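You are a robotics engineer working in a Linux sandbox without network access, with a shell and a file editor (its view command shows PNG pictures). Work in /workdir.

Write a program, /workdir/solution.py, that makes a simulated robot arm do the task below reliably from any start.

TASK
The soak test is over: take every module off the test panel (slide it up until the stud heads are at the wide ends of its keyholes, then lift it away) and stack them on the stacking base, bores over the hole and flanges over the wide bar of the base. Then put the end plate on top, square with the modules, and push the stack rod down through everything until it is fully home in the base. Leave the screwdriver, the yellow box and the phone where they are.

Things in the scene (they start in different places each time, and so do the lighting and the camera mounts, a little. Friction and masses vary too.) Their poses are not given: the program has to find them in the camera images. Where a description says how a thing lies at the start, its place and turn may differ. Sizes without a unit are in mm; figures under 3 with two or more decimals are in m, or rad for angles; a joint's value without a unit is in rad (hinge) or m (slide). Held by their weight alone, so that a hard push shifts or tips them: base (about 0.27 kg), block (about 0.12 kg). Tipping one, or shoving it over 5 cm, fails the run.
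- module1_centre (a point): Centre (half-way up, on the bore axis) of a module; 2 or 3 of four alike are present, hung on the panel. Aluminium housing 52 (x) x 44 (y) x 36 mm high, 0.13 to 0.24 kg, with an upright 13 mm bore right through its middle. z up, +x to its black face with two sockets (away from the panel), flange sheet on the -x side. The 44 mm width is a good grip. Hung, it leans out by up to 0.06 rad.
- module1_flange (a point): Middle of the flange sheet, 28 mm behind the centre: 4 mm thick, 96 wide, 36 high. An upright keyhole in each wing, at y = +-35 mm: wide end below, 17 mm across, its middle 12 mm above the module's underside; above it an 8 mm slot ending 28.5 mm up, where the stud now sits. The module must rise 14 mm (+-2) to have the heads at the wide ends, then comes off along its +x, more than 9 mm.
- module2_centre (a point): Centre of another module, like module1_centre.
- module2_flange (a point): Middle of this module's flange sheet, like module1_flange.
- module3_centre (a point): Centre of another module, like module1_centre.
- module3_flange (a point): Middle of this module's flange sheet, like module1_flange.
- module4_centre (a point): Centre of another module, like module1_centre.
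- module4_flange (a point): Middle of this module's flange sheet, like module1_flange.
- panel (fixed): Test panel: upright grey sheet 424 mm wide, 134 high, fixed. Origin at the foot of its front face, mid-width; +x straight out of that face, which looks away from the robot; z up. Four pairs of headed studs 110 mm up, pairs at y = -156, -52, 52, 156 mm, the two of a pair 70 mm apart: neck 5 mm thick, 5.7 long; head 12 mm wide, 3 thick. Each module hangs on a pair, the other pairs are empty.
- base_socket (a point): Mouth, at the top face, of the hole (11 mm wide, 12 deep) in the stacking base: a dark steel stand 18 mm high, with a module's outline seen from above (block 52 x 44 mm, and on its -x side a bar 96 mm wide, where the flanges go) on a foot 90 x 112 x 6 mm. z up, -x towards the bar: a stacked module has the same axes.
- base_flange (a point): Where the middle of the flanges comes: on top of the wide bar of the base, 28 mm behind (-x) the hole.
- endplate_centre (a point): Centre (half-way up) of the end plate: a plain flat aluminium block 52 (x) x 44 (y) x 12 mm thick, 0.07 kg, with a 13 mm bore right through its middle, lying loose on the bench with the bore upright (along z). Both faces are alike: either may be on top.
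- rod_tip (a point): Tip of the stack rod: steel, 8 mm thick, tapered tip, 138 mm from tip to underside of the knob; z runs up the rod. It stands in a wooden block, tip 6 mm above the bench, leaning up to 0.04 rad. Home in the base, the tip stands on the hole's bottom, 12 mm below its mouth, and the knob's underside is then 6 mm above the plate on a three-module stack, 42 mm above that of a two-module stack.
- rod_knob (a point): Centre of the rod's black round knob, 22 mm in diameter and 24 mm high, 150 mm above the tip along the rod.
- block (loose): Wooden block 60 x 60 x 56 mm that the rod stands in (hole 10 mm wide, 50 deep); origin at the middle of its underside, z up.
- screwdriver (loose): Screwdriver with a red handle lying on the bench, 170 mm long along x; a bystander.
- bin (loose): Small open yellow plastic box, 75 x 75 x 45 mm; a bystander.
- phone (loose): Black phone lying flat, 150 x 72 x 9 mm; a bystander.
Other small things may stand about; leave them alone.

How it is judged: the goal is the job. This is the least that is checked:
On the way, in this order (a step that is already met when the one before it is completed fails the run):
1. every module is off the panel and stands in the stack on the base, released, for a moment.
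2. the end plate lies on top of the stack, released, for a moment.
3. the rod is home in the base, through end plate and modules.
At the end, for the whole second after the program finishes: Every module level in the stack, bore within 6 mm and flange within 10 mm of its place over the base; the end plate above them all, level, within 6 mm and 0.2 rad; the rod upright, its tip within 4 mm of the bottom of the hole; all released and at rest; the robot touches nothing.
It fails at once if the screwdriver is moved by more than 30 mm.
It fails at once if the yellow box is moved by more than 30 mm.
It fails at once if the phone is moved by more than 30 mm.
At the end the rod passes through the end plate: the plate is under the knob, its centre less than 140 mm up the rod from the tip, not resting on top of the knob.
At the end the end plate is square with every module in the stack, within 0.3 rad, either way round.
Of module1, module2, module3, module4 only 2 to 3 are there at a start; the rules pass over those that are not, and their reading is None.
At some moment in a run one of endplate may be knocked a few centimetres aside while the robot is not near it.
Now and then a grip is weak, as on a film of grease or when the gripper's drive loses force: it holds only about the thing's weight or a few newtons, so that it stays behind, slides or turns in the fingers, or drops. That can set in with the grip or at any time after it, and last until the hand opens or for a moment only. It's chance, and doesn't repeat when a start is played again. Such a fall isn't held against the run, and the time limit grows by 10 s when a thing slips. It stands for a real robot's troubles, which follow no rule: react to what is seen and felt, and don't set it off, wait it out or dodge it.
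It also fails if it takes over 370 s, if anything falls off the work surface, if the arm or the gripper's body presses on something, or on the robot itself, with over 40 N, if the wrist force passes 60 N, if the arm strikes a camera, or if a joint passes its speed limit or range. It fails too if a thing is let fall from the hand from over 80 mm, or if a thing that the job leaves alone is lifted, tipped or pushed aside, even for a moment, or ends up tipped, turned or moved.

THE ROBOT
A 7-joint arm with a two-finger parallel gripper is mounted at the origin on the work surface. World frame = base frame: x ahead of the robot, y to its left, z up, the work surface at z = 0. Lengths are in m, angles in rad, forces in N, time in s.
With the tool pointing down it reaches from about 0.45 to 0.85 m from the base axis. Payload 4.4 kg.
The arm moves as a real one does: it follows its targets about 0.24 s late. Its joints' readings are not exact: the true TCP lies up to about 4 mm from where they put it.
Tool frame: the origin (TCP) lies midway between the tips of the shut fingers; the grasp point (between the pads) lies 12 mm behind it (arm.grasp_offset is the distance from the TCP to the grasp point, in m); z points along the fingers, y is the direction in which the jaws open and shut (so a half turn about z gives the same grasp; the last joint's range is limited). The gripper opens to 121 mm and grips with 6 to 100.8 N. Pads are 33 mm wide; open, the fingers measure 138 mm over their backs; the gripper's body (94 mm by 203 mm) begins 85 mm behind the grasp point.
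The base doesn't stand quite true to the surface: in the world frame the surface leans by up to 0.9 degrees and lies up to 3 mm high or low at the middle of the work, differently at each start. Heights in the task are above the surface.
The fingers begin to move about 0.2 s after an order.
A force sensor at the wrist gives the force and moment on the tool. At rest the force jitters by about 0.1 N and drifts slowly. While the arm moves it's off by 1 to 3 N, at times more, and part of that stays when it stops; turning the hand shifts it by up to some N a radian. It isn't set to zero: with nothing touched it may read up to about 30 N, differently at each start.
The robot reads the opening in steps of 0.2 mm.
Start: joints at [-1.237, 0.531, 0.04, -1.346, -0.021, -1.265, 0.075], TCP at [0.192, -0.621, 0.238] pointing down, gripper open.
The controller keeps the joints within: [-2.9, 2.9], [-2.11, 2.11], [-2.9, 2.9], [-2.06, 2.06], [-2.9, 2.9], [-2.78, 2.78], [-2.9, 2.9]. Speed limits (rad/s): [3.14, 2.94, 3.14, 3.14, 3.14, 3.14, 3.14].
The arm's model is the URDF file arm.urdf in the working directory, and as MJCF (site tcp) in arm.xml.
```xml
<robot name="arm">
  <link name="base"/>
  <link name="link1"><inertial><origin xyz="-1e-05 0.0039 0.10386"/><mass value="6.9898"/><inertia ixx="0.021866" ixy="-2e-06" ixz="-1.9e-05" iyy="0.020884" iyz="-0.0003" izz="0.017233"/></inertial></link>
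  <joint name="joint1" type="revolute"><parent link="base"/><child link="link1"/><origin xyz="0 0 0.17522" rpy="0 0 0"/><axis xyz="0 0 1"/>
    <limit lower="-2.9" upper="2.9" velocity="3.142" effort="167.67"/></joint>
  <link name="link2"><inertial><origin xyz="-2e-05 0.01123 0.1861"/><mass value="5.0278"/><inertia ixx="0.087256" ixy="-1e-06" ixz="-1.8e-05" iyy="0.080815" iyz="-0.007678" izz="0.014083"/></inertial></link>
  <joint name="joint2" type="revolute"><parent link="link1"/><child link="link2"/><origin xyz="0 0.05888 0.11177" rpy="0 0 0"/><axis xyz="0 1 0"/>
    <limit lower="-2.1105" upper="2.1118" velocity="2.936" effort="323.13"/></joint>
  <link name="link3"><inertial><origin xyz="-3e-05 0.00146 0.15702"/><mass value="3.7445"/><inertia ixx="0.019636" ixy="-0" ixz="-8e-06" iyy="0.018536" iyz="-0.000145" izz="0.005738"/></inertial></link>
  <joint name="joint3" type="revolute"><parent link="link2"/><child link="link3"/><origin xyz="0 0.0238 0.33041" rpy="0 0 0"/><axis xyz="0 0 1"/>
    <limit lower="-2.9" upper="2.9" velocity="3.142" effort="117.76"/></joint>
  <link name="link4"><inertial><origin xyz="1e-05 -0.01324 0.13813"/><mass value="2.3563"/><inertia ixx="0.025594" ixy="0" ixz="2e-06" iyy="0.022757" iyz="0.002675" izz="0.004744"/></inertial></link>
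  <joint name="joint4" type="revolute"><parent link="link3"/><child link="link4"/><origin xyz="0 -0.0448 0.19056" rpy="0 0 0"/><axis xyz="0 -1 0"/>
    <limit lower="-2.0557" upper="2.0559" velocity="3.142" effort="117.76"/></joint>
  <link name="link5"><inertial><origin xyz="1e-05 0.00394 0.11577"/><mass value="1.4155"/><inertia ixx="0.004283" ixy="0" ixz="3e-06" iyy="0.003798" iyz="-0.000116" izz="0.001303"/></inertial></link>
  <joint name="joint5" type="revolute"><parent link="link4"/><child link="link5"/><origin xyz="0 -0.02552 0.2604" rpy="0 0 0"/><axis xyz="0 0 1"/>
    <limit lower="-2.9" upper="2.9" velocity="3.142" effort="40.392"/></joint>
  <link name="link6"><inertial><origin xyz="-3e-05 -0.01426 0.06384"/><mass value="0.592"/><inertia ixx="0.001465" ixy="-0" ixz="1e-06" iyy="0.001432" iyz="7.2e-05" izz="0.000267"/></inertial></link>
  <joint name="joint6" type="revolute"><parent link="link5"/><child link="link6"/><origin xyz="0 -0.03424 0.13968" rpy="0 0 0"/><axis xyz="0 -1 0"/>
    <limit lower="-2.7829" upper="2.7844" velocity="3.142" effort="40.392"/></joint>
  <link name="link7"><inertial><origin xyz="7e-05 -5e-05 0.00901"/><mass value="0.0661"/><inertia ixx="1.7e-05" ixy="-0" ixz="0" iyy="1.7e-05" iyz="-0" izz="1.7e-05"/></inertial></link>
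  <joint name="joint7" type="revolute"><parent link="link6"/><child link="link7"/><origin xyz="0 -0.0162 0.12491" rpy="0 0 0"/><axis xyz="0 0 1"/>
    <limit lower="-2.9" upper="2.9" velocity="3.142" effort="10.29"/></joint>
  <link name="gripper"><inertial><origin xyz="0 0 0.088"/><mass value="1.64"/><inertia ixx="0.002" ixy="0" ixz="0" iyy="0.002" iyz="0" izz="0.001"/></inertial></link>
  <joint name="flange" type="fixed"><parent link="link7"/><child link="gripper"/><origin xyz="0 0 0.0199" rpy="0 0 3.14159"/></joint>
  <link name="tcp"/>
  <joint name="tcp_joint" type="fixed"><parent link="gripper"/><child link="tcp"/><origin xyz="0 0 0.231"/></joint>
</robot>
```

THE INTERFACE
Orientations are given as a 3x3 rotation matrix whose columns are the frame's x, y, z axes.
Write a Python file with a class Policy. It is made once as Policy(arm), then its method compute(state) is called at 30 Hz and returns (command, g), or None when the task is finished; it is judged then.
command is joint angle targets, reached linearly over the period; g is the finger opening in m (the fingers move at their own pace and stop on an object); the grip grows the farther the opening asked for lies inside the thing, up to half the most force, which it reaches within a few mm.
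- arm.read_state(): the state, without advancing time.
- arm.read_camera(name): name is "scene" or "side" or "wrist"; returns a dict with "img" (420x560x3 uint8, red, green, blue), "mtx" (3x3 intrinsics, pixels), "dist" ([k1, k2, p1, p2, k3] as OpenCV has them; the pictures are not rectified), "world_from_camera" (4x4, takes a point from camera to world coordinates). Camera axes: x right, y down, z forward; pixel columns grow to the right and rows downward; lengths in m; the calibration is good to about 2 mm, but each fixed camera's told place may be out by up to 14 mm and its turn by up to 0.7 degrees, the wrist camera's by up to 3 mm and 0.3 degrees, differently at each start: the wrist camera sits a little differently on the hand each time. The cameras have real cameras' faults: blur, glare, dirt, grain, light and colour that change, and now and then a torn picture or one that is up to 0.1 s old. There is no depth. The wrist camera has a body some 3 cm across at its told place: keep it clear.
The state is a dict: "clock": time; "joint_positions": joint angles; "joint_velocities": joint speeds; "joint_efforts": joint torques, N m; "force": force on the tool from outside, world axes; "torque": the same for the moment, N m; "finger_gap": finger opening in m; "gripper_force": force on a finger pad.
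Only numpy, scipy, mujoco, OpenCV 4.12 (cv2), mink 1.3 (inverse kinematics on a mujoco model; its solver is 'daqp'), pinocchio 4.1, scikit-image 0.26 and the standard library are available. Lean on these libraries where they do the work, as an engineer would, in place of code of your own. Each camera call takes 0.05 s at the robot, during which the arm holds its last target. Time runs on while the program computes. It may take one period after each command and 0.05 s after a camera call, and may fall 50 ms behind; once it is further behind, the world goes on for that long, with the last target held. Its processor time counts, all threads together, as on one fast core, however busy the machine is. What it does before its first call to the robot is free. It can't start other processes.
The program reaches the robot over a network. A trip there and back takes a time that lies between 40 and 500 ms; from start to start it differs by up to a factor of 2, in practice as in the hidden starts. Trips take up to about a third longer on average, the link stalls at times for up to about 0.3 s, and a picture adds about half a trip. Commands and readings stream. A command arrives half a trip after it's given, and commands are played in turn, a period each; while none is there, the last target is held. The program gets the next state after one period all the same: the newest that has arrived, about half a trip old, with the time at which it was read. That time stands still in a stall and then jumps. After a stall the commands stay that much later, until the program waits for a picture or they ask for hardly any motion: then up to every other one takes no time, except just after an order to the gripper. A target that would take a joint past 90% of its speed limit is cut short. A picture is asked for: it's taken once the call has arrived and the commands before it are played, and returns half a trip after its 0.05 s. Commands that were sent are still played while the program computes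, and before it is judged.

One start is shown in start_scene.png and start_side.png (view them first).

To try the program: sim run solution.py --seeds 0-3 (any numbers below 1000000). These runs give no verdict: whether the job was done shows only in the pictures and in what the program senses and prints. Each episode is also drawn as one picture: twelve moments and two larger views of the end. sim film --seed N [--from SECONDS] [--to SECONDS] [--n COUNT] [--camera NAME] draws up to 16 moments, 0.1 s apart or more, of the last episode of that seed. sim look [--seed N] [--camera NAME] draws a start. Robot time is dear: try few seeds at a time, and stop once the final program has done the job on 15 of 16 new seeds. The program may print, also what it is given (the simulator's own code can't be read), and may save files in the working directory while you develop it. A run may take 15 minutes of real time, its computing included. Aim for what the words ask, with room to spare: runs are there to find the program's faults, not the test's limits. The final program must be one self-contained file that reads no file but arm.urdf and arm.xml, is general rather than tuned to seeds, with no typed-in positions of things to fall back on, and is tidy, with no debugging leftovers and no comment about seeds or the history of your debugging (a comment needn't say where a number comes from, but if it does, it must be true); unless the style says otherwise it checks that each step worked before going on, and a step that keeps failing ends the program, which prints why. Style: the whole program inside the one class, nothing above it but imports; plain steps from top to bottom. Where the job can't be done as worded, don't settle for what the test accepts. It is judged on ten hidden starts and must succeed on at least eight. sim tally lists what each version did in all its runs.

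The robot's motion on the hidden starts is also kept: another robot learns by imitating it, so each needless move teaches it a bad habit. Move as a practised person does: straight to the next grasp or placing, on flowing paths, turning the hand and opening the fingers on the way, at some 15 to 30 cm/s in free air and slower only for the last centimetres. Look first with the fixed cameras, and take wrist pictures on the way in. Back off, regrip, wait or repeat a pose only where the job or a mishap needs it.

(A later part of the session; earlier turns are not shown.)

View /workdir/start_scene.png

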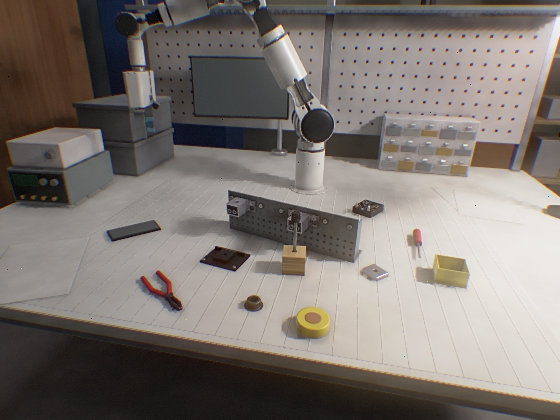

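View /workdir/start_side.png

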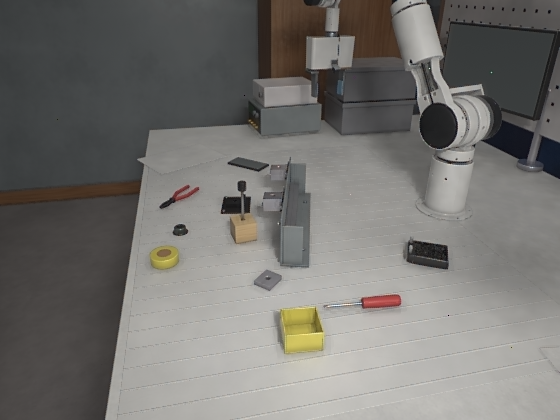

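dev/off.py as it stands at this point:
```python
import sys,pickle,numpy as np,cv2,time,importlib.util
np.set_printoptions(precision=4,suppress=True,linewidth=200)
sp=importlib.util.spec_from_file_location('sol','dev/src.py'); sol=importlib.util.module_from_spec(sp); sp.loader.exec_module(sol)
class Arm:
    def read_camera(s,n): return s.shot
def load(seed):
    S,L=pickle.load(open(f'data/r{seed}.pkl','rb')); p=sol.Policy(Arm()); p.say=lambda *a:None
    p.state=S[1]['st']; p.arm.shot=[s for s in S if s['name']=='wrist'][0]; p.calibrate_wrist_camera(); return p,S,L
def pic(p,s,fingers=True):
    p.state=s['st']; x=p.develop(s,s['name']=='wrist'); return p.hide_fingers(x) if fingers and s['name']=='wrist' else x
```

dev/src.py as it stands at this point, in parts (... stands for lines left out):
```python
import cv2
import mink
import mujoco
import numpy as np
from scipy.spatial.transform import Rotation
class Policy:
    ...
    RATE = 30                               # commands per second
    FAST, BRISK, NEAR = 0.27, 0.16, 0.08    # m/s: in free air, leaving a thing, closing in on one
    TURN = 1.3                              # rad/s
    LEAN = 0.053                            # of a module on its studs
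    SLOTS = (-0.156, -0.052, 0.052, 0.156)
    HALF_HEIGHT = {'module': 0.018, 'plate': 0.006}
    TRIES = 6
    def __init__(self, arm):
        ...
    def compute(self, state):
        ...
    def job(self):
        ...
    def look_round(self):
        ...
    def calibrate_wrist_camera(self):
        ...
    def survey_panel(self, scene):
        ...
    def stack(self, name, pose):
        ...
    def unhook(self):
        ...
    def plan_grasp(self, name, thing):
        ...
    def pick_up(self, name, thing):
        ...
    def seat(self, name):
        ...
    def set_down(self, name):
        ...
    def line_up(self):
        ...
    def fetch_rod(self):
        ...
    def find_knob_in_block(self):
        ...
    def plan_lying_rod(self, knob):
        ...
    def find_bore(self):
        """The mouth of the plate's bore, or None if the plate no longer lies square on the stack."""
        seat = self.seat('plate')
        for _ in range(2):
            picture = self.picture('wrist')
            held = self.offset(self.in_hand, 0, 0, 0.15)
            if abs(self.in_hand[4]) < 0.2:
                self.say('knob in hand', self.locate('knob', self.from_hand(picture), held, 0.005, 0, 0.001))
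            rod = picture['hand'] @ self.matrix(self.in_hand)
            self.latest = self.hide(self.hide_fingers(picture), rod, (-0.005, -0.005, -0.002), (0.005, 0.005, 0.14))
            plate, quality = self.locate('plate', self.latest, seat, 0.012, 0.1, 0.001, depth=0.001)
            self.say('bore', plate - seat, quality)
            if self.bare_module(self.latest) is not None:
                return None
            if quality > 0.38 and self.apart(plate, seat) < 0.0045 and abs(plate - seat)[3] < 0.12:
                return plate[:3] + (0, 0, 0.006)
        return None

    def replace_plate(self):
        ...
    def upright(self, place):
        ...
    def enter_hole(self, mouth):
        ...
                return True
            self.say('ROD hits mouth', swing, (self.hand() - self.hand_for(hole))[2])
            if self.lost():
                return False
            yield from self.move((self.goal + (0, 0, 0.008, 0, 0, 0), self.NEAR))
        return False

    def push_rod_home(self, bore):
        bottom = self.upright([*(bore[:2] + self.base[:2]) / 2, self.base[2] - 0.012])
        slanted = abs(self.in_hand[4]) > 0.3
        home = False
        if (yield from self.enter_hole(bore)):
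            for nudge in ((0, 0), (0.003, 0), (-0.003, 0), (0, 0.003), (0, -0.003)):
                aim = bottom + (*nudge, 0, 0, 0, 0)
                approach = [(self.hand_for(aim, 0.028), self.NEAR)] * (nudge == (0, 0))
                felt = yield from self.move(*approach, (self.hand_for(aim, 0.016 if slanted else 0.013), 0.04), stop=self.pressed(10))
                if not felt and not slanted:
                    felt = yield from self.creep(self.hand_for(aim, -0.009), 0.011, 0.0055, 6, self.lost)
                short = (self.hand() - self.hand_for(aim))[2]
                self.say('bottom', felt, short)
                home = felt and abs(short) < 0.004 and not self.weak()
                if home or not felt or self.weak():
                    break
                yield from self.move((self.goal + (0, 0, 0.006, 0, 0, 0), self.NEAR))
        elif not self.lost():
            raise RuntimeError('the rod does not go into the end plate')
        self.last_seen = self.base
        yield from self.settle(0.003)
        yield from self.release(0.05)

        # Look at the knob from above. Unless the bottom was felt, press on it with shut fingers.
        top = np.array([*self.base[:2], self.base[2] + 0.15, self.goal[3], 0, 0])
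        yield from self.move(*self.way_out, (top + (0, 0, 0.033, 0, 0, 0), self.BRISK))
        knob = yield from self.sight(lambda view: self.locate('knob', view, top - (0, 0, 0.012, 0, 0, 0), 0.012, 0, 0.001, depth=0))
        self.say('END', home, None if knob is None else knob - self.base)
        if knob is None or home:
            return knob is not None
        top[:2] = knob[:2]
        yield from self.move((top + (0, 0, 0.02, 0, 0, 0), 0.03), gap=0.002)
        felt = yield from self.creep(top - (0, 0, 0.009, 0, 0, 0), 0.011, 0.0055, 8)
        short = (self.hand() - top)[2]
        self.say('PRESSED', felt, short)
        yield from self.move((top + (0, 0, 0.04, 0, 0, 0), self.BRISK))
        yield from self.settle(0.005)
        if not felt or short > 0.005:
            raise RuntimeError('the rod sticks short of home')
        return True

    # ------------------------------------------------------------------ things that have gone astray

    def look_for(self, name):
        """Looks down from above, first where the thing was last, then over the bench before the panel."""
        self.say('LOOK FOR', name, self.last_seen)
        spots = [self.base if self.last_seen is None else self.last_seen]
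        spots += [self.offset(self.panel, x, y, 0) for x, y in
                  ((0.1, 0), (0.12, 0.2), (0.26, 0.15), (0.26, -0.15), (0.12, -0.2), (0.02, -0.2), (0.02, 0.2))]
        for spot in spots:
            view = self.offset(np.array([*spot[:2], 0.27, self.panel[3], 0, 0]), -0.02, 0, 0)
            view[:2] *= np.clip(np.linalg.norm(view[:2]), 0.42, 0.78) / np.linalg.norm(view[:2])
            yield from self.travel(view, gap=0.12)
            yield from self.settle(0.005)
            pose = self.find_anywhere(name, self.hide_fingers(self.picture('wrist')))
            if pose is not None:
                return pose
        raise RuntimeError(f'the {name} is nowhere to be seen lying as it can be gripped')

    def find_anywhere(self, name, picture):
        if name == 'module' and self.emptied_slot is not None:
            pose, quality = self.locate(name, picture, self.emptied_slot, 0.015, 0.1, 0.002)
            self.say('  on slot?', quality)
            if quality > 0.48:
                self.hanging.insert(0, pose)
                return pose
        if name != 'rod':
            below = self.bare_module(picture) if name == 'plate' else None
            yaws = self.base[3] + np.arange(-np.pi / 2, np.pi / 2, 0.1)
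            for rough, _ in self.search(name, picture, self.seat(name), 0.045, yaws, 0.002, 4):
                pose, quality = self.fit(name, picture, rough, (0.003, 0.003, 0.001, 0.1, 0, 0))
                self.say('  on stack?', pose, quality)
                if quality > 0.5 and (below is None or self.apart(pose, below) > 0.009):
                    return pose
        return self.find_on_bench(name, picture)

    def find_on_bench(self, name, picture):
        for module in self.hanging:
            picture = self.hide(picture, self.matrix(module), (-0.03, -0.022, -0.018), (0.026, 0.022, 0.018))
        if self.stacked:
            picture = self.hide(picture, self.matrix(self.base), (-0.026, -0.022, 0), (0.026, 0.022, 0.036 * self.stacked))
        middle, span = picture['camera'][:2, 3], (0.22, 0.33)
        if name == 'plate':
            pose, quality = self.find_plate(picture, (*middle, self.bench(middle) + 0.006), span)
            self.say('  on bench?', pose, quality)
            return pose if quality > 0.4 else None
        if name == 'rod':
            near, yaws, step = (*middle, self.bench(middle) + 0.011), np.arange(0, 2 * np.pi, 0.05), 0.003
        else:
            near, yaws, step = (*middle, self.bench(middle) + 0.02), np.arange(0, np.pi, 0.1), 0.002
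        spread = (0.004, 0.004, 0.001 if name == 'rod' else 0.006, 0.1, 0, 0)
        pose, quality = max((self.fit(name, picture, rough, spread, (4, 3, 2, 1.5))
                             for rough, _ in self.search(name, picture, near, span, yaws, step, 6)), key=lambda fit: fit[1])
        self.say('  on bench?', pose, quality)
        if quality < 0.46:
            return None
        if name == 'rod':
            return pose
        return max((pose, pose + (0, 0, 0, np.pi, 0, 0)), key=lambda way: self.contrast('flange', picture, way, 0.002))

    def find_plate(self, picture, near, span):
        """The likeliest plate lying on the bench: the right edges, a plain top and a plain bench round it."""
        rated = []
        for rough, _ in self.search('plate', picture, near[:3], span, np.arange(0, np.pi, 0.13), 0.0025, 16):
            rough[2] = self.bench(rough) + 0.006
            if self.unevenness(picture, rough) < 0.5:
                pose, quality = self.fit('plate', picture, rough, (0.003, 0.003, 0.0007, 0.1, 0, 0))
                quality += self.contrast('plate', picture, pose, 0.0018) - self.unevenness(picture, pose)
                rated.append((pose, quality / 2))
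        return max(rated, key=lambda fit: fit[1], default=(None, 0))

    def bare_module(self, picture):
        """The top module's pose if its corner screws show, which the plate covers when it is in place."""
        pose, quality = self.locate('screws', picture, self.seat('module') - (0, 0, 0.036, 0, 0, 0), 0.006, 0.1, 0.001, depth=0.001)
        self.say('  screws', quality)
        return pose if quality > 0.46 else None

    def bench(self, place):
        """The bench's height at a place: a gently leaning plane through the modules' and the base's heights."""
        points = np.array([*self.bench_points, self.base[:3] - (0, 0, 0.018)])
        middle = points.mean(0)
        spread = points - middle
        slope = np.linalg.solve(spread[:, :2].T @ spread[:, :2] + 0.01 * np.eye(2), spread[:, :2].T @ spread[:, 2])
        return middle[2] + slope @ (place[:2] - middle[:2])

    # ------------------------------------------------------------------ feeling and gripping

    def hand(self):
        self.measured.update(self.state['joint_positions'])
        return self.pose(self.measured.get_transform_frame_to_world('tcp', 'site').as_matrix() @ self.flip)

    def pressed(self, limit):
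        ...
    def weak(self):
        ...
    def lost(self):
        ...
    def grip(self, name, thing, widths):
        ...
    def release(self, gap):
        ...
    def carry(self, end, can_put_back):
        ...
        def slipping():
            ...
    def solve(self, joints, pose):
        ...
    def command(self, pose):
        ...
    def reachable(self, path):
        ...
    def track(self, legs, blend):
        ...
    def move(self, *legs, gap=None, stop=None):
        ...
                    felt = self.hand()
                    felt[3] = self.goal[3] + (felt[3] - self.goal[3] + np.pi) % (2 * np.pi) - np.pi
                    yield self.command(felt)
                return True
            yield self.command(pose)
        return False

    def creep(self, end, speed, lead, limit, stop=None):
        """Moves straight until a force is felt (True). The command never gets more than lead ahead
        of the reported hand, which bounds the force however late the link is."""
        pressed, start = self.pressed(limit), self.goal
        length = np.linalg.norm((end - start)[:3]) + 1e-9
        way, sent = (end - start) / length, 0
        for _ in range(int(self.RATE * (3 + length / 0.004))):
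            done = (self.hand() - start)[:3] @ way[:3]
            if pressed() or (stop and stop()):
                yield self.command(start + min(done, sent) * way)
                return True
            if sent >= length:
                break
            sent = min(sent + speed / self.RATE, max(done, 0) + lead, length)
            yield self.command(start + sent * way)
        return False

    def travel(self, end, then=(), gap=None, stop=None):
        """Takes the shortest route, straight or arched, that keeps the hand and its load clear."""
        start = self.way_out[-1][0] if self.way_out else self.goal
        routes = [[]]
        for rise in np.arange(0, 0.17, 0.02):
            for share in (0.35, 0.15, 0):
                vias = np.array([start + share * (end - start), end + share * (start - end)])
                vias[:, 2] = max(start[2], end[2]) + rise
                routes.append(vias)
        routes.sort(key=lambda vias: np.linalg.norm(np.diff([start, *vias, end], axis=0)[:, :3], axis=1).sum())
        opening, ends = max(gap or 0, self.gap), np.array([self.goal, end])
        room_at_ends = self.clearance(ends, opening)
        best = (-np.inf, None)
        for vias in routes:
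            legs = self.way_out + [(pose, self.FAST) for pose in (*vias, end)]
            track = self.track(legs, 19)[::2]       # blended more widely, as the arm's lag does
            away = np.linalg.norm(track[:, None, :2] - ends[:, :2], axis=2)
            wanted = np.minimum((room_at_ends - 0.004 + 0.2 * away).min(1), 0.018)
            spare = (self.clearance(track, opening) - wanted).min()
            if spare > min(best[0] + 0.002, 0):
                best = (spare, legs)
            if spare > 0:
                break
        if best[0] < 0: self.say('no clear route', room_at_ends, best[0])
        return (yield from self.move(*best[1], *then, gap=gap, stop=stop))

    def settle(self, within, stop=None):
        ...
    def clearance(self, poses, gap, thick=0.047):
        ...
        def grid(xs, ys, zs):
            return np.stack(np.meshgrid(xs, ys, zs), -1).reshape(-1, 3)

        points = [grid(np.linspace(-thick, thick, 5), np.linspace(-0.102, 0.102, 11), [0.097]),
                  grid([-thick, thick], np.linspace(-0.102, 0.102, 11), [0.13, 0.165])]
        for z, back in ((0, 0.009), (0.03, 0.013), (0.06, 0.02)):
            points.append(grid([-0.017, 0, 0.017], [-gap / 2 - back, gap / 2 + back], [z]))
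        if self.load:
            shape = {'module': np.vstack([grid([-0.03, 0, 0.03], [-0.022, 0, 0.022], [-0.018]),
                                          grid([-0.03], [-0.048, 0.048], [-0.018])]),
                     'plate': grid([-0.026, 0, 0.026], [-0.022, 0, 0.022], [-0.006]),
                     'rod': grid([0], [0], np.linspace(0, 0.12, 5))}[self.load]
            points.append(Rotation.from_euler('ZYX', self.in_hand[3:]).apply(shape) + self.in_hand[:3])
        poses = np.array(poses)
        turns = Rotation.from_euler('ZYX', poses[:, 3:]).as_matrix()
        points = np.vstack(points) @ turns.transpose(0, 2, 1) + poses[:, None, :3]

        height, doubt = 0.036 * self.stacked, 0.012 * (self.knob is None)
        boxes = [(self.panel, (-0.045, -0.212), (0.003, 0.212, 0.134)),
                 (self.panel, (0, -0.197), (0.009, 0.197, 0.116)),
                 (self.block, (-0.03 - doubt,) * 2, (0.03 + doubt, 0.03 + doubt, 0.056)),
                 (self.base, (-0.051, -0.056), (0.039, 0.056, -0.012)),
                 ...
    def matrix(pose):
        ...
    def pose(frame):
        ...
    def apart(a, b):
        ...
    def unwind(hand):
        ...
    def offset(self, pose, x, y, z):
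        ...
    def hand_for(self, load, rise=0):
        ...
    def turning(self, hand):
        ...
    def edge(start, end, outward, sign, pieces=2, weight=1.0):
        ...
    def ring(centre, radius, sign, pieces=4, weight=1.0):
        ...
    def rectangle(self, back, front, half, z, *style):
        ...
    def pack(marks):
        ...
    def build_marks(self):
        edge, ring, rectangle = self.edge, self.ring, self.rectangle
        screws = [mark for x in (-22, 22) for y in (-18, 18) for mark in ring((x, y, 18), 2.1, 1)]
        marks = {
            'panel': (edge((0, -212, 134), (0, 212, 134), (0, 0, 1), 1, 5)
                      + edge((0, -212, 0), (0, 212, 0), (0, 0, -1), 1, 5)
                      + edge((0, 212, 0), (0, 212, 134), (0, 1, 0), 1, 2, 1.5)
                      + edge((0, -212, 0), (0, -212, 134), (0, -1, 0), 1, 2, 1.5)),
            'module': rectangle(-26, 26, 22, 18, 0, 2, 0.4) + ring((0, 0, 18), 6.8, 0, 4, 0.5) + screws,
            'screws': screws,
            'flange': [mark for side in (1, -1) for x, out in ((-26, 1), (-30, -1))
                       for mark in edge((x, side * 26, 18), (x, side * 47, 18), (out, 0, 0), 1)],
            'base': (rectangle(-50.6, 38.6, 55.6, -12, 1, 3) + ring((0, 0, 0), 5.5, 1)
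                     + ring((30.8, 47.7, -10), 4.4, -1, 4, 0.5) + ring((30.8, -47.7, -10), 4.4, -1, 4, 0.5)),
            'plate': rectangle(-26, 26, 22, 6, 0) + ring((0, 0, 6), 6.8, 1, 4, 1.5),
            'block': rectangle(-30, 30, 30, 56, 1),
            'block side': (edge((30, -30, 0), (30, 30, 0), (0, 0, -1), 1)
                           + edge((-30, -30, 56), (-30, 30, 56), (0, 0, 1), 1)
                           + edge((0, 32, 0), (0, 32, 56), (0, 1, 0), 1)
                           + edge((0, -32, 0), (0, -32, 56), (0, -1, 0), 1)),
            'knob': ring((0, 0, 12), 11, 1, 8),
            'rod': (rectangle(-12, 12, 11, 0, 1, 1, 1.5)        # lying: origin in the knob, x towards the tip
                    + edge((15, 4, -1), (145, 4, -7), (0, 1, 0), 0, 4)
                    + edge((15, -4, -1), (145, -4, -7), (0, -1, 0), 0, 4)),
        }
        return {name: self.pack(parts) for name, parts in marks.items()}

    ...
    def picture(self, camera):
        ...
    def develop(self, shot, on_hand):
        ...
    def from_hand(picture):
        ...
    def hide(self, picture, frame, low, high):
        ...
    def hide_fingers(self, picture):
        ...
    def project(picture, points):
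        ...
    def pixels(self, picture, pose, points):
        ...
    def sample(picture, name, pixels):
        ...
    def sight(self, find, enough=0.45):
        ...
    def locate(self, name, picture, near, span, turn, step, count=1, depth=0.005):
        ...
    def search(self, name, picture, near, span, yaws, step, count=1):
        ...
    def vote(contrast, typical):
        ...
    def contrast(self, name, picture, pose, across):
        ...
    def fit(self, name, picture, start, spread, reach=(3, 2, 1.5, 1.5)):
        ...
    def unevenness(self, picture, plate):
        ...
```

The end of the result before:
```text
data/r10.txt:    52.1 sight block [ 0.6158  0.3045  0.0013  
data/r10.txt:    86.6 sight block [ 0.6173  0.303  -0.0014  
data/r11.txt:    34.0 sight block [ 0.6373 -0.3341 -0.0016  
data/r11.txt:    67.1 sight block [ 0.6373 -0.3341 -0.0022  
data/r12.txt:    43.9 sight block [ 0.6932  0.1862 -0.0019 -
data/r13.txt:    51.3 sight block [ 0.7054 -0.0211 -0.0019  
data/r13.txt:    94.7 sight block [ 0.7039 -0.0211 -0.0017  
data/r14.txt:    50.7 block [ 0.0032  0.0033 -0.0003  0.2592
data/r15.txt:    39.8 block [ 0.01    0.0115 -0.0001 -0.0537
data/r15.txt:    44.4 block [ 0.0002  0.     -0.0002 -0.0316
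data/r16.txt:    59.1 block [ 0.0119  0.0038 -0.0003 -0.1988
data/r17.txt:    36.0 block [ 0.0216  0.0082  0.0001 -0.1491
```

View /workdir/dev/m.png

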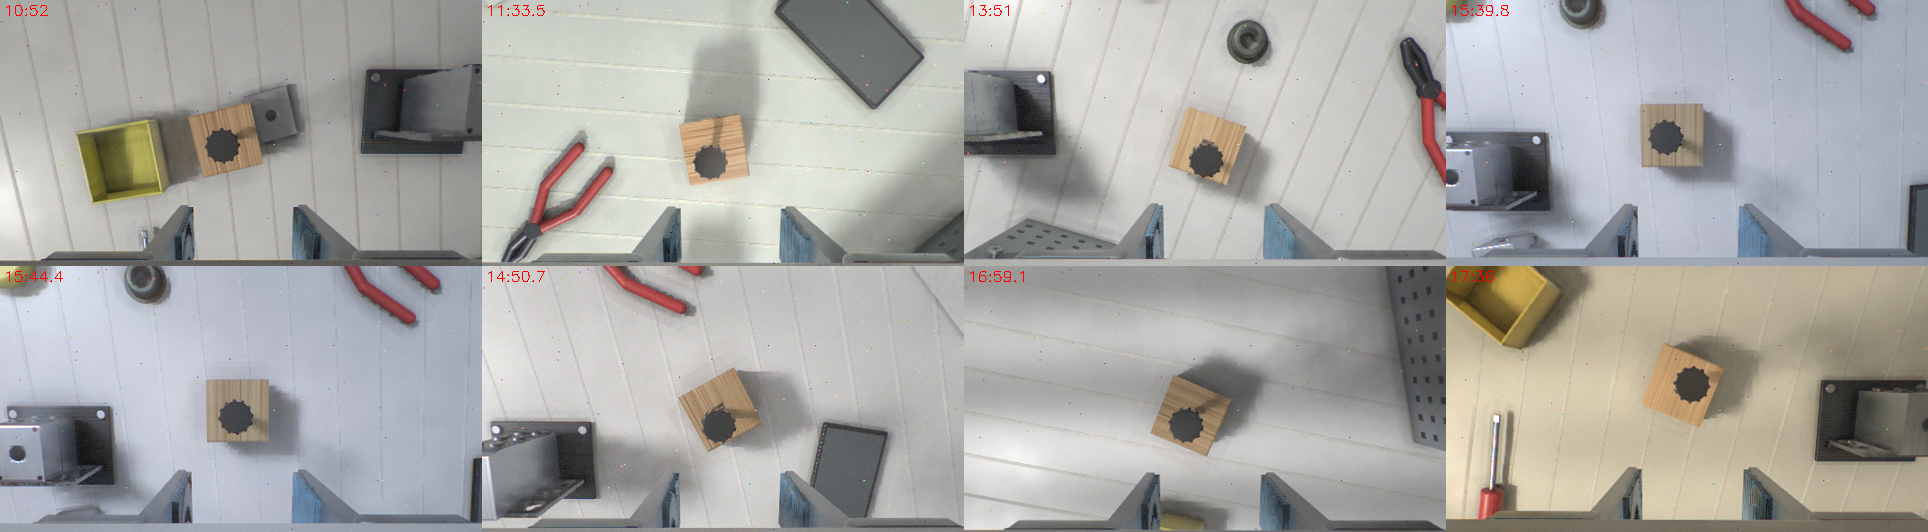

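```bash
cd /workdir && sim film --seed 15 --from 37.4 --to 40.4 --n 8 --camera scene; sim film --seed 13 --from 48.6 --to 55.6 --n 8 --camera scene; python - <<'E'
import sys; sys.path.insert(0,'dev')
from off import *
p,S,L=load(15); print(p.mount, S[3]['mtx'], S[3]['dist'])
E
```

```text
picture: /workdir/pics/part_5_15.png
picture: /workdir/pics/part_6_13.png
[[ 0.0002 -0.9801 -0.1986  0.0649]
 [-1.     -0.0002 -0.0002  0.0104]
 [ 0.0001  0.1986 -0.9801  0.2115]
 [ 0.      0.      0.      1.    ]] [[403.7425   0.     280.585 ]
 [  0.     403.725  214.4175]
 [  0.       0.       1.    ]] [ 0.0055 -0.0467 -0.0002 -0.0003  0.0321]
```

View /workdir/pics/part_5_15.png

View /workdir/pics/part_6_13.png

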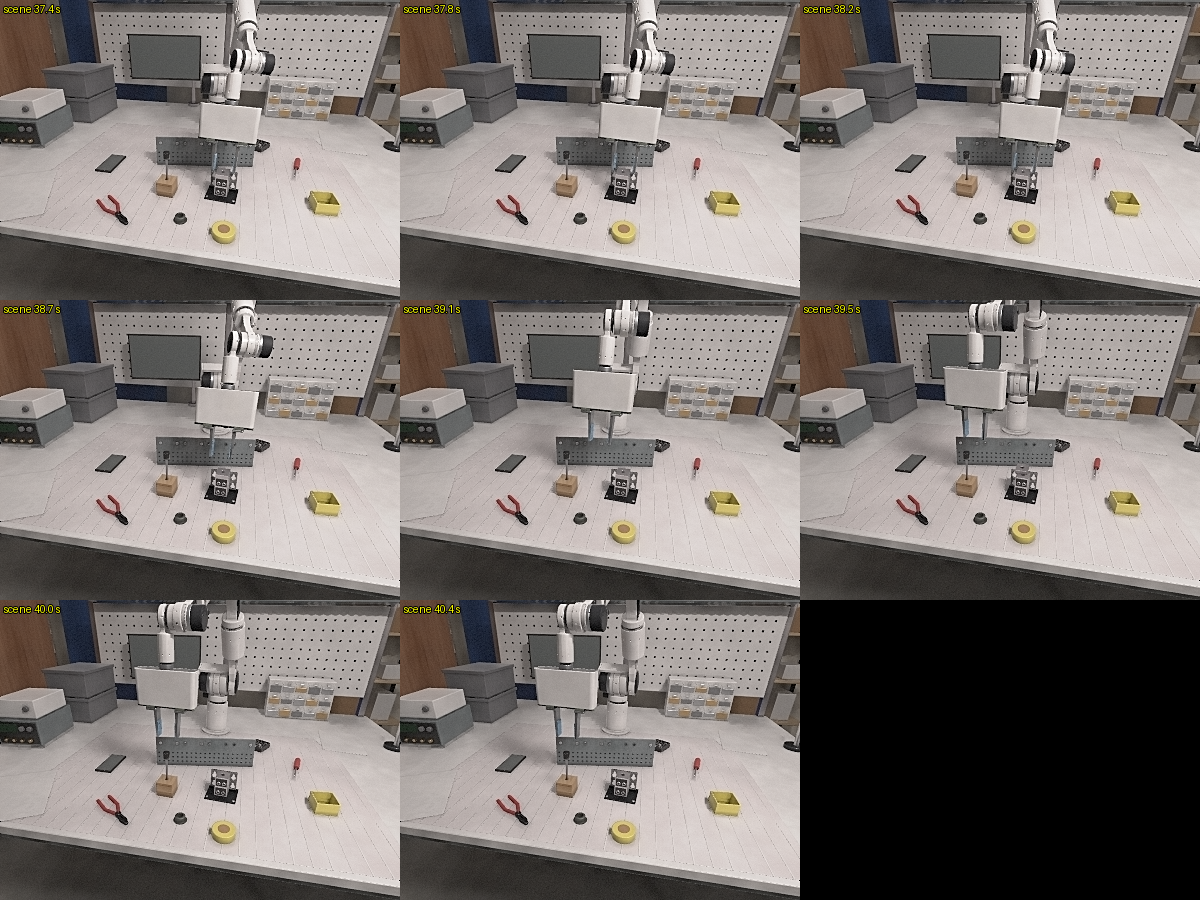

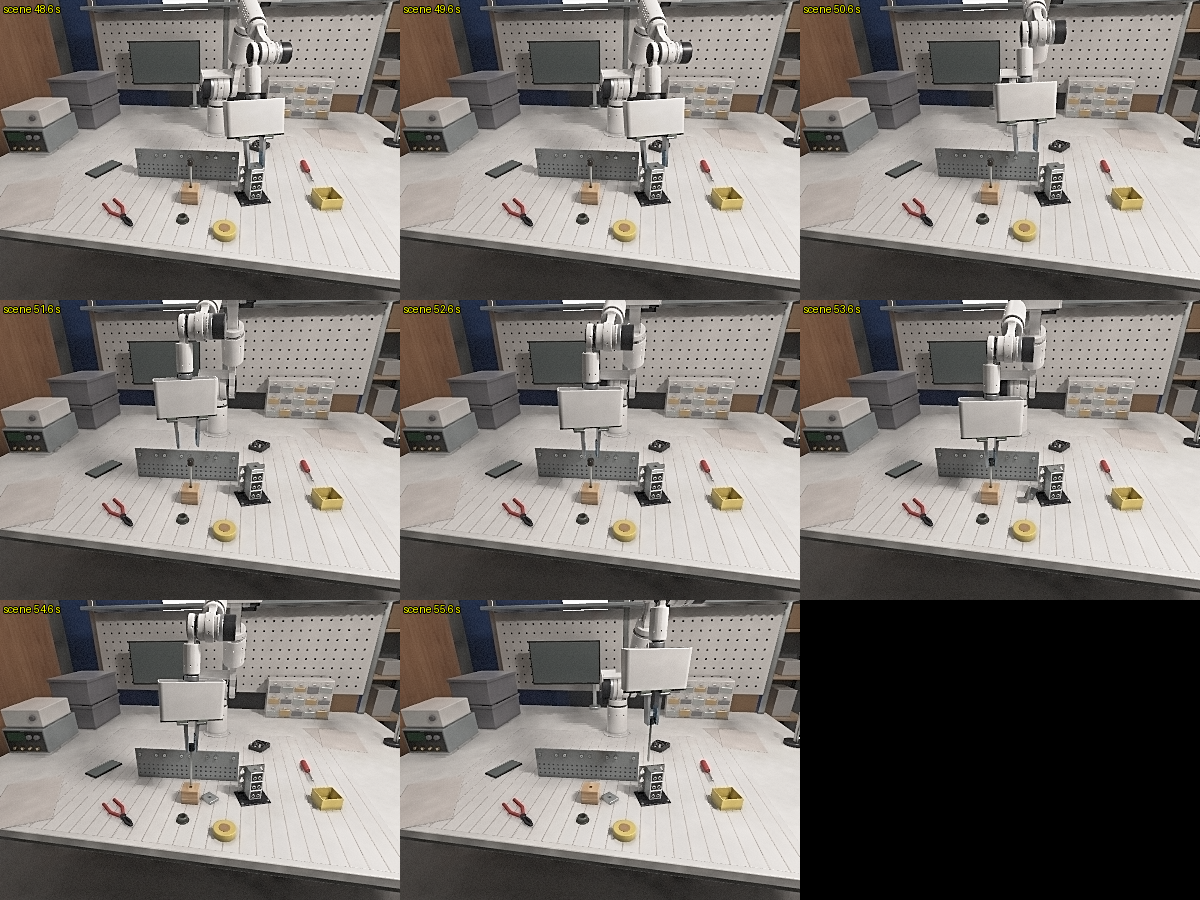

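```bash
cd /workdir && cp dev/src.py dev/v3.py && python - <<'E'
s=open('dev/src.py').read()
def rep(a,b):
    global s
    assert s.count(a)==1,(s.count(a),a); s=s.replace(a,b)
def between(a,b,new):
    global s
    i=s.index(a); j=s.index(b,i); s=s[:i]+new+s[j:]
rep("rectangle(-50.6, 38.6, 55.6, -12, 1, 3)","rectangle(-49.6, 39.6, 55.6, -12, 1, 3)")
s=s.replace("(30.8, ","(31.8, ")
rep("(self.base, (-0.051, -0.056), (0.039, 0.056, -0.012))","(self.base, (-0.05, -0.056), (0.04, 0.056, -0.012))")
rep("""            held = self.offset(self.in_hand, 0, 0, 0.15)
            if abs(self.in_hand[4]) < 0.2:
                self.say('knob in hand', self.locate('knob', self.from_hand(picture), held, 0.005, 0, 0.001))
""","")
between("    def push_rod_home(","    # ------------------------------------------------------------------ things that have gone",'''    def push_rod_home(self, bore):
        """Threads the rod and lets go of it. False if it has fallen out of the fingers beside the stack."""
        if not (yield from self.enter_hole(bore)) and not self.lost():
            raise RuntimeError('the rod does not go into the end plate')
        top = np.array([*self.base[:2], self.base[2] + 0.15, self.goal[3], 0, 0])
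        for _ in range(3):
            home = not self.lost() and (yield from self.drive_rod())
            self.last_seen = self.base
            yield from self.release(0.05)
            yield from self.move(*self.way_out, (self.offset(top, 0, 0, 0.033), self.BRISK))
            knob = yield from self.sight(
                lambda view: self.locate('knob', view, self.offset(top, 0, 0, -0.012), 0.012, 0, 0.001, depth=0))
            self.say('END', home, None if knob is None else knob - self.base)
            if knob is None or home:
                return knob is not None

            # The bottom was not felt: press on the knob with shut fingers, and if it sticks take it again.
            yield from self.move((self.offset(top, 0, 0, 0.02), 0.03), gap=0.002)
            short = yield from self.press(top)
            self.say('PRESSED', short)
            yield from self.move((self.offset(top, 0, 0, 0.033), self.BRISK), gap=0.038)
            yield from self.settle(0.005)
            if abs(short) < 0.004:
                return True
            yield from self.move((self.offset(top, 0, 0, short - 0.02), 0.05))
            yield from self.grip('rod', self.offset(top, 0, 0, short - 0.162), [0.021])
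        raise RuntimeError('the rod sticks short of home')

    def drive_rod(self):
        """Lowers the rod through the stack, trying round about if it catches. True if the bottom is felt."""
        home = self.hand_for(self.upright(self.base[:3] - (0, 0, 0.012)))
        slanted = abs(self.in_hand[4]) > 0.3        # then the fingers would meet the plate first
        yield from self.move((home + (0, 0, 0.03, 0, 0, 0), self.NEAR),
                             (home + (0, 0, 0.017 if slanted else 0.014, 0, 0, 0), 0.04), stop=self.pressed(10))
        if slanted:
            yield from self.settle(0.002)
            return False
        for x, y in ((0, 0), (-0.002, 0), (0.002, 0), (0, 0.002), (0, -0.002)):
            aim = home + (x, y, 0, 0, 0, 0)
            if x or y:
                yield from self.move((self.goal + (0, 0, 0.005, 0, 0, 0), 0.03), (aim + (0, 0, 0.014, 0, 0, 0), 0.03))
                yield from self.settle(0.001)
            short = yield from self.press(aim)
            self.say('bottom', short)
            if self.weak() or short < 0.004:
                return not self.weak() and short > -0.004
        return False

    def press(self, home):
        """Pushes down to a pose, firmly enough to get the rod's shoulder past the rim of the base's hole.
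        Gives how far short of the pose the hand stops."""
        def short():
            return (self.hand() - home)[2]

        pressed = self.pressed(6)
        felt = yield from self.creep(home - (0, 0, 0.01, 0, 0, 0), 0.011, 0.0055, 28,
                                     lambda: pressed() and not 0.003 < short() < 0.009)
        return short() if felt else -0.01

''')
between("    def creep(","    def travel(",'''    def creep(self, end, speed, lead, limit, stop=None):
        """Moves straight until a force is felt or the hand gets no further (True). The command never gets
        more than lead ahead of the reported hand, which bounds the force however late the link is."""
        pressed, start = self.pressed(limit), self.goal
        length = np.linalg.norm((end - start)[:3]) + 1e-9
        way, sent = (end - start) / length, 0
        furthest, since = -np.inf, None
        while sent < length:
            done = (self.hand() - start)[:3] @ way[:3]
            if done > furthest + 0.0005:
                furthest, since = done, self.state['clock']
            if pressed() or (stop and stop()) or self.state['clock'] > since + 1.5:
                yield self.command(start + min(done, sent) * way)
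                return True
            sent = min(sent + speed / self.RATE, max(done, 0) + lead, length)
            yield self.command(start + sent * way)
        return False

''')
between("    def look_for(","    def bare_module(",'''    def look_for(self, name):
        """Looks down from above, first where the thing was last, then over the bench before the panel."""
        self.say('LOOK FOR', name, self.last_seen)
        spots = [self.base if self.last_seen is None else self.last_seen]
        spots += [self.base] * bool(self.apart(spots[0], self.base) > 0.05)
        spots += [self.offset(self.panel, x, y, 0) for x, y in
                  ((0.1, 0), (0.12, 0.2), (0.26, 0.15), (0.26, -0.15), (0.12, -0.2), (0.02, -0.2), (0.02, 0.2))]
        for spot in spots:
            view = self.offset(np.array([*spot[:2], 0.27, self.panel[3], 0, 0]), -0.03, 0, 0)
            view[:2] *= np.clip(np.linalg.norm(view[:2]), 0.42, 0.78) / np.linalg.norm(view[:2])
            yield from self.travel(view, gap=0.12)
            yield from self.settle(0.005)
            picture = self.hide_fingers(self.picture('wrist'))
            pose = self.find_anywhere(name, picture)
            if pose is None and name == 'plate':
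                pose = yield from self.topple_plate(picture)
            if pose is not None:
                return pose
        raise RuntimeError(f'the {name} is nowhere to be seen lying as it can be gripped')

    def find_anywhere(self, name, picture):
        if name == 'module' and self.emptied_slot is not None:
            pose, quality = self.locate(name, picture, self.emptied_slot, 0.015, 0.1, 0.002)
            self.say('  on slot?', quality)
            if quality > 0.48:
                self.hanging.insert(0, pose)
                return pose
        if name != 'rod' and self.apart(picture['hand'][:3, 3], self.base) < 0.09:
            below = self.bare_module(picture) if name == 'plate' else None
            yaws = self.base[3] + np.arange(-np.pi / 2, np.pi / 2, 0.1)
            fits = [self.fit(name, picture, rough, (0.003, 0.003, 0.001, 0.1, 0, 0))
                    for rough, _ in self.search(name, picture, self.seat(name), 0.045, yaws, 0.002, 4)]
            for pose, quality in sorted(fits, key=lambda fit: -fit[1]):
                self.say('  on stack?', pose, quality)
                if quality > 0.5 and (below is None or self.apart(pose, below) > 0.009):
                    return pose
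        return self.find_on_bench(name, picture)

    def bench_only(self, picture):
        """The picture without the modules that hang or are stacked."""
        for module in self.hanging:
            picture = self.hide(picture, self.matrix(module), (-0.03, -0.022, -0.018), (0.026, 0.022, 0.018))
        if self.stacked:
            top = (0.026, 0.022, 0.036 * self.stacked)
            picture = self.hide(picture, self.matrix(self.base), (-0.026, -0.022, 0), top)
        return picture

    def find_on_bench(self, name, picture):
        picture, middle, span = self.bench_only(picture), picture['camera'][:2, 3], (0.22, 0.33)
        if name == 'plate':
            pose, quality = self.find_plate(picture, (*middle, self.bench(middle) + 0.006), span)
            self.say('  on bench?', pose, quality)
            return pose if quality > 0.4 else None
        if name == 'rod':
            near, yaws, step = (*middle, self.bench(middle) + 0.011), np.arange(0, 2 * np.pi, 0.05), 0.003
        else:
            near, yaws, step = (*middle, self.bench(middle) + 0.02), np.arange(0, np.pi, 0.1), 0.002
        spread = (0.004, 0.004, 0.001 if name == 'rod' else 0.006, 0.1, 0, 0)
        fits = [self.fit(name, picture, rough, spread, (4, 3, 2, 1.5))
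                for rough, _ in self.search(name, picture, near, span, yaws, step, 6)]
        pose, quality = max(fits, key=lambda fit: fit[1])
        self.say('  on bench?', pose, quality)
        if quality < 0.46:
            return None
        if name == 'rod':
            return pose
        return max((pose, pose + (0, 0, 0, np.pi, 0, 0)), key=lambda way: self.contrast('flange', picture, way, 0.002))

    def find_plate(self, picture, near, span):
        """The likeliest plate lying on the bench: the right edges, a plain top and a plain bench round it."""
        rated = []
        for rough, _ in self.search('plate', picture, near[:3], span, np.arange(0, np.pi, 0.13), 0.0025, 16):
            rough[2] = self.bench(rough) + 0.006
            if self.unevenness(picture, rough) < 0.5:
                pose, quality = self.fit('plate', picture, rough, (0.003, 0.003, 0.0007, 0.1, 0, 0))
                quality += self.contrast('plate', picture, pose, 0.0018) - self.unevenness(picture, pose)
                rated.append((pose, quality / 2))
        return max(rated, key=lambda fit: fit[1], default=(None, 0))

    def topple_plate(self, picture):
        return None
        yield

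''')
open('dev/src.py','w').write(s)
E
cat > dev/t8.py <<'E'
from off import *
import re
# features of plate candidates in all wrist pictures that look at the bench
rows=[]
for seed in (10,11,12,13,14,15,16,17):
    p,S,L=load(seed)
    fits=[f for s in S for f in s['fits']]
    b=[f for f in fits if f[0]=='base' and f[2]>.5][1]; p.base=b[1].copy(); p.bench_points=[f[1][:3]-(0,0,.101) for f in fits if f[0]=='module' and f[2]>.68 and abs(f[1][4]-.053)<.001]
    for s in S[2:]:
        if s['name']!='wrist' or not any(f[0]=='plate' and f[1][2]<.02 and f[1][0]>.2 for f in s['fits']): continue
        x=pic(p,s); m=x['camera'][:2,3]; R=[]
        for rough,_ in p.search('plate',x,(*m,p.bench(m)+.006),(.22,.33),np.arange(0,np.pi,.13),.0025,16):
            rough[2]=p.bench(rough)+.006
            pose,q=p.fit('plate',x,rough,(.003,.003,.0007,.1,0,0)); c=p.contrast('plate',x,pose,.0018); u=p.unevenness(x,pose)
            g=np.array([(a,b,6) for a in np.linspace(-21,21,7) for b in np.linspace(-17,17,7) if np.hypot(a,b)>10])/1000
            t=p.sample(x,'plate',p.pixels(x,pose,g)); t=t[np.isfinite(t)]
            pts,nr,sg,w=p.marks['plate']
            o,i=(p.sample(x,'plate',p.pixels(x,pose,pts+sd*nr)).mean(1) for sd in (.0018,-.0018))
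            if len(t)>20: R.append(((q+c-u)/2,pose[[0,1,3]],q,c,u,t.std(),np.median(t)-x['level'],np.nanmedian(abs(o-i)[:8]),np.nanmean((o-i)[8:])))
        R.sort(key=lambda r:-r[0]); k=0; seen=[]
        for r in R:
            if r[0]>.27 and all(np.linalg.norm(r[1][:2]-z)>.01 for z in seen):
                seen.append(r[1][:2]); print(seed,round(s['st']['clock'],1),r[1],' '.join(f'{v:6.2f}' for v in (r[0],*r[2:])))
E
python dev/t8.py 2>/dev/null
```

```text
10 4.0 [ 0.5246 -0.157   2.6973]   0.69   0.65   0.79   0.07   0.05  -0.07   0.33   0.52
10 4.0 [0.4509 0.1007 2.3288]   0.33   0.26   0.52   0.11   0.04   0.13   0.04   0.32
10 39.2 [ 0.5232 -0.157   2.6949]   0.54   0.47   0.68   0.06   0.04  -0.02   0.27   0.61
10 39.2 [ 0.5231 -0.1886  1.8785]   0.33   0.33   0.53   0.20   0.17   0.02   0.08   0.20
10 39.2 [ 0.5503 -0.1669  1.2302]   0.28   0.26   0.45   0.14   0.12  -0.01   0.06   0.14
10 66.7 [0.6309 0.2526 0.1543]   0.43   0.35   0.67   0.16   0.18  -0.30   0.19   0.23
10 68.8 [0.6289 0.1515 1.0393]   0.31   0.30   0.50   0.18   0.10   0.12   0.03   0.44
10 68.8 [0.6564 0.1409 0.8402]   0.28   0.33   0.46   0.23   0.19   0.04   0.07   0.17
10 73.1 [0.6288 0.2518 0.1447]   0.67   0.67   0.82   0.15   0.23  -0.21   0.42   0.40
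10 76.1 [0.635  0.2533 0.1569]   0.46   0.45   0.68   0.21   0.15  -0.56   0.17   0.28
11 3.4 [0.6271 0.0646 1.2007]   0.33   0.43   0.50   0.26   0.28  -0.20   0.02   0.31
11 3.4 [0.6025 0.1331 1.5734]   0.30   0.39   0.63   0.43   0.38   0.19   0.17   0.20
11 3.4 [0.5897 0.1315 0.8058]   0.28   0.38   0.59   0.41   0.39   0.15   0.15   0.21
11 24.1 [0.6088 0.1683 1.6085]   0.46   0.38   0.58   0.03   0.02  -0.20   0.05   0.38
11 24.1 [0.5944 0.1356 0.764 ]   0.29   0.30   0.46   0.19   0.15  -0.03   0.03   0.18
11 24.1 [0.6089 0.1684 1.6392]   0.49   0.44   0.59   0.04   0.02  -0.20   0.04   0.37
11 24.1 [0.5947 0.1352 0.7396]   0.29   0.30   0.47   0.18   0.15  -0.02   0.03   0.19
11 24.1 [0.6258 0.1389 2.4999]   0.28   0.26   0.47   0.17   0.15  -0.03   0.03   0.22
11 47.3 [ 0.6796 -0.081   0.9337]   0.32   0.47   0.55   0.38   0.33  -0.22   0.06   0.30
11 47.3 [ 0.6274 -0.0631  2.2478]   0.32   0.28   0.53   0.17   0.04  -0.11   0.05   0.36
11 47.3 [ 0.8049 -0.0368  0.0932]   0.28   0.42   0.57   0.42   0.40  -0.40   0.11   0.31
11 55.3 [ 0.6819 -0.103   2.4486]   0.30   0.45   0.61   0.47   0.30  -0.20   0.11   0.35
11 55.3 [ 0.6277 -0.0683  0.8036]   0.29   0.24   0.50   0.16   0.03  -0.11   0.03   0.25
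11 55.3 [ 0.8044 -0.0357  3.1625]   0.28   0.37   0.58   0.40   0.40  -0.37   0.11   0.34
12 4.1 [ 0.6056 -0.1165  1.8068]   0.65   0.65   0.73   0.09   0.04  -0.10   0.16   0.45
12 4.1 [ 0.5789 -0.1262  2.1745]   0.32   0.38   0.53   0.27   0.17  -0.05   0.08   0.21
12 4.1 [ 0.681   0.1917 -0.0462]   0.28   0.35   0.56   0.34   0.19  -0.29   0.14   0.12
12 4.1 [0.5337 0.2057 2.3039]   0.28   0.40   0.54   0.38   0.21  -0.45   0.07   0.19
12 34.3 [ 0.6203 -0.0881  1.8006]   0.57   0.57   0.76   0.19   0.05  -0.35   0.23   0.41
13 3.9 [ 0.5866 -0.3355  1.6429]   0.64   0.64   0.73   0.08   0.08  -0.07   0.19   0.45
13 3.9 [0.66   0.2033 0.3566]   0.59   0.61   0.74   0.18   0.05  -0.30   0.11   0.72
13 3.9 [0.5732 0.1277 2.9082]   0.36   0.31   0.52   0.11   0.07   0.21   0.03   0.35
13 3.9 [0.6523 0.1712 1.1473]   0.35   0.42   0.63   0.35   0.28  -0.42   0.09   0.43
13 40.1 [ 0.5805 -0.333   1.6476]   0.63   0.60   0.74   0.07   0.03  -0.11   0.23   0.60
13 40.1 [ 0.7473 -0.2994  0.4069]   0.30   0.33   0.46   0.18   0.18  -0.05   0.01   0.28
13 65.0 [0.6982 0.0471 0.8999]   0.67   0.66   0.72   0.06   0.02  -0.19   0.16   0.43
13 65.0 [ 0.8287 -0.02    0.081 ]   0.32   0.49   0.54   0.40   0.33  -0.79   0.36   0.12
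13 67.0 [0.6942 0.0475 0.891 ]   0.63   0.64   0.68   0.06   0.04  -0.14   0.12   0.51
13 67.0 [ 0.8251 -0.02    0.4796]   0.29   0.29   0.54   0.24   0.33  -0.61   0.21   0.11
14 4.3 [0.4374 0.216  0.8867]   0.36   0.33   0.50   0.10   0.06  -0.09   0.04   0.29
14 39.6 [0.6957 0.0829 0.4003]   0.63   0.54   0.77   0.04   0.02  -0.40   0.21   0.41
15 4.2 [ 0.6004 -0.1718  2.9219]   0.62   0.58   0.75   0.09   0.05  -0.19   0.21   0.39
15 4.2 [0.4341 0.1898 0.7521]   0.39   0.34   0.53   0.09   0.04  -0.01   0.06   0.30
15 4.2 [ 0.5396 -0.1931  3.1236]   0.35   0.41   0.47   0.19   0.12  -0.09   0.05   0.19
15 29.2 [ 0.5981 -0.1729  2.9092]   0.58   0.52   0.76   0.12   0.08  -0.09   0.20   0.51
15 29.2 [ 0.6853 -0.0951  1.7544]   0.34   0.34   0.53   0.20   0.12  -0.23   0.04   0.45
15 49.1 [ 0.8265 -0.023   2.5819]   0.36   0.48   0.55   0.31   0.30  -0.65   0.22   0.19
15 49.1 [0.6552 0.091  1.4825]   0.29   0.40   0.72   0.55   0.03  -0.11   0.35   0.51
15 56.8 [0.6558 0.0869 0.8931]   0.33   0.40   0.68   0.41   0.18  -0.11   0.11   0.58
15 56.8 [0.6933 0.0692 0.747 ]   0.27   0.37   0.53   0.36   0.33  -0.17   0.09   0.20
15 58.7 [0.6603 0.1393 0.7174]   0.31   0.38   0.54   0.29   0.28   0.01   0.09   0.18
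15 58.7 [0.6312 0.1335 1.0309]   0.30   0.34   0.52   0.25   0.28  -0.49   0.13   0.13
15 61.0 [0.685  0.067  1.4461]   0.37   0.26   0.58   0.11   0.03  -0.31   0.08   0.38
15 63.0 [0.6178 0.0567 0.8177]   0.34   0.46   0.54   0.33   0.24  -0.48   0.11   0.22
15 63.0 [0.6198 0.0824 0.6354]   0.33   0.39   0.56   0.29   0.24  -0.45   0.07   0.19
15 63.0 [ 0.8271 -0.0191  2.9158]   0.30   0.42   0.59   0.41   0.31  -0.70   0.25   0.15
15 65.5 [ 0.773  -0.2734  1.6949]   0.31   0.36   0.53   0.27   0.23  -0.15   0.05   0.19
15 65.5 [ 0.8012 -0.242   1.4369]   0.28   0.35   0.53   0.32   0.22  -0.16   0.05   0.19
15 75.0 [ 0.8229 -0.0199  0.0061]   0.42   0.46   0.63   0.24   0.31  -0.64   0.16   0.26
15 75.0 [0.6566 0.0897 2.3827]   0.31   0.40   0.71   0.48   0.13  -0.11   0.12   0.65
15 77.5 [ 0.8192 -0.0191  2.007 ]   0.42   0.31   0.63   0.10   0.27  -0.44   0.11   0.27
15 82.8 [ 0.816  -0.0188  1.8379]   0.45   0.40   0.59   0.10   0.27  -0.45   0.20   0.17
15 82.8 [ 0.832  -0.2612  0.2932]   0.31   0.34   0.53   0.26   0.23  -0.21   0.06   0.20
15 82.8 [ 0.8069 -0.2404  1.3867]   0.30   0.35   0.56   0.30   0.21  -0.21   0.07   0.18
15 82.8 [ 0.7753 -0.2747  1.5954]   0.29   0.41   0.55   0.37   0.24  -0.21   0.07   0.20
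15 85.0 [ 0.8191 -0.0163  1.5753]   0.40   0.31   0.63   0.14   0.28  -0.48   0.13   0.27
15 95.9 [ 0.82   -0.0158  1.312 ]   0.34   0.34   0.57   0.24   0.29  -0.58   0.11   0.19
15 95.9 [0.6479 0.0958 1.4798]   0.31   0.40   0.69   0.48   0.03  -0.00   0.36   0.39
15 98.0 [0.6594 0.1404 2.4158]   0.32   0.36   0.59   0.30   0.28  -0.01   0.11   0.18
15 98.0 [0.6316 0.1349 0.9653]   0.32   0.35   0.55   0.27   0.29  -0.49   0.15   0.13
15 100.2 [0.6841 0.0663 2.4792]   0.39   0.34   0.57   0.13   0.04  -0.31   0.07   0.39
15 102.3 [0.6176 0.057  0.8054]   0.36   0.51   0.53   0.33   0.24  -0.47   0.11   0.20
15 102.3 [ 0.8253 -0.015   2.9766]   0.34   0.46   0.59   0.38   0.31  -0.73   0.25   0.16
15 102.3 [0.6198 0.0825 0.6861]   0.33   0.38   0.57   0.30   0.24  -0.46   0.09   0.19
15 104.8 [ 0.8129 -0.0184  1.8919]   0.41   0.42   0.54   0.14   0.29  -0.38   0.19   0.19
15 104.8 [0.6373 0.1267 2.4997]   0.35   0.36   0.62   0.28   0.03  -0.14   0.08   0.40
15 104.8 [ 0.7719 -0.2753  1.7105]   0.33   0.39   0.54   0.27   0.22  -0.14   0.06   0.19
15 104.8 [ 0.8018 -0.2421  3.1452]   0.28   0.33   0.55   0.33   0.23  -0.22   0.07   0.19
15 104.8 [ 0.8514 -0.2118  1.625 ]   0.27   0.41   0.59   0.46   0.40  -0.55   0.04   0.32
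15 107.1 [ 0.8193 -0.0145  1.9469]   0.38   0.28   0.61   0.13   0.28  -0.48   0.08   0.28
16 4.0 [0.3655 0.2368 1.1339]   0.31   0.29   0.44   0.11   0.05  -0.05   0.04   0.25
16 4.0 [0.3524 0.1859 3.0011]   0.29   0.34   0.54   0.30   0.18  -0.39   0.10   0.17
16 42.4 [ 0.5497 -0.2974  0.9417]   0.50   0.44   0.64   0.07   0.06  -0.21   0.06   0.50
16 47.3 [ 0.5493 -0.2986  0.9809]   0.53   0.53   0.62   0.08   0.03  -0.03   0.07   0.51
16 47.3 [ 0.5188 -0.3158  0.1259]   0.32   0.35   0.47   0.17   0.12   0.00   0.02   0.19
16 47.3 [ 0.5293 -0.3235  0.9668]   0.28   0.31   0.44   0.20   0.12  -0.05   0.08   0.14
16 49.3 [ 0.55   -0.2966  0.9284]   0.54   0.47   0.70   0.09   0.06  -0.04   0.12   0.57
16 49.3 [ 0.5443 -0.3324  1.8379]   0.33   0.36   0.50   0.20   0.14  -0.04   0.04   0.25
16 49.3 [ 0.5202 -0.3142  0.1141]   0.32   0.31   0.49   0.17   0.14  -0.03   0.03   0.22
17 3.2 [ 0.6027 -0.1683  2.6395]   0.65   0.63   0.70   0.04   0.02  -0.06   0.14   0.47
17 3.2 [ 0.3028 -0.3572  1.1178]   0.40   0.32   0.55   0.08   0.08   0.09   0.11   0.30
17 3.2 [ 0.4361 -0.1262  0.3415]   0.38   0.38   0.54   0.15   0.04   0.02   0.09   0.26
17 3.2 [ 0.3916 -0.1208  1.6979]   0.33   0.45   0.56   0.34   0.23  -0.23   0.06   0.25
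17 3.2 [ 0.2766 -0.3308  0.3956]   0.31   0.44   0.55   0.37   0.28  -0.35   0.08   0.22
17 26.7 [ 0.5734 -0.2087  2.6432]   0.60   0.55   0.69   0.04   0.03   0.01   0.35   0.63
17 26.7 [ 0.6078 -0.2124  0.1588]   0.28   0.28   0.47   0.19   0.13   0.02   0.02   0.22
17 26.7 [ 0.6025 -0.2223  1.5467]   0.28   0.28   0.50   0.23   0.14   0.04   0.04   0.21
```

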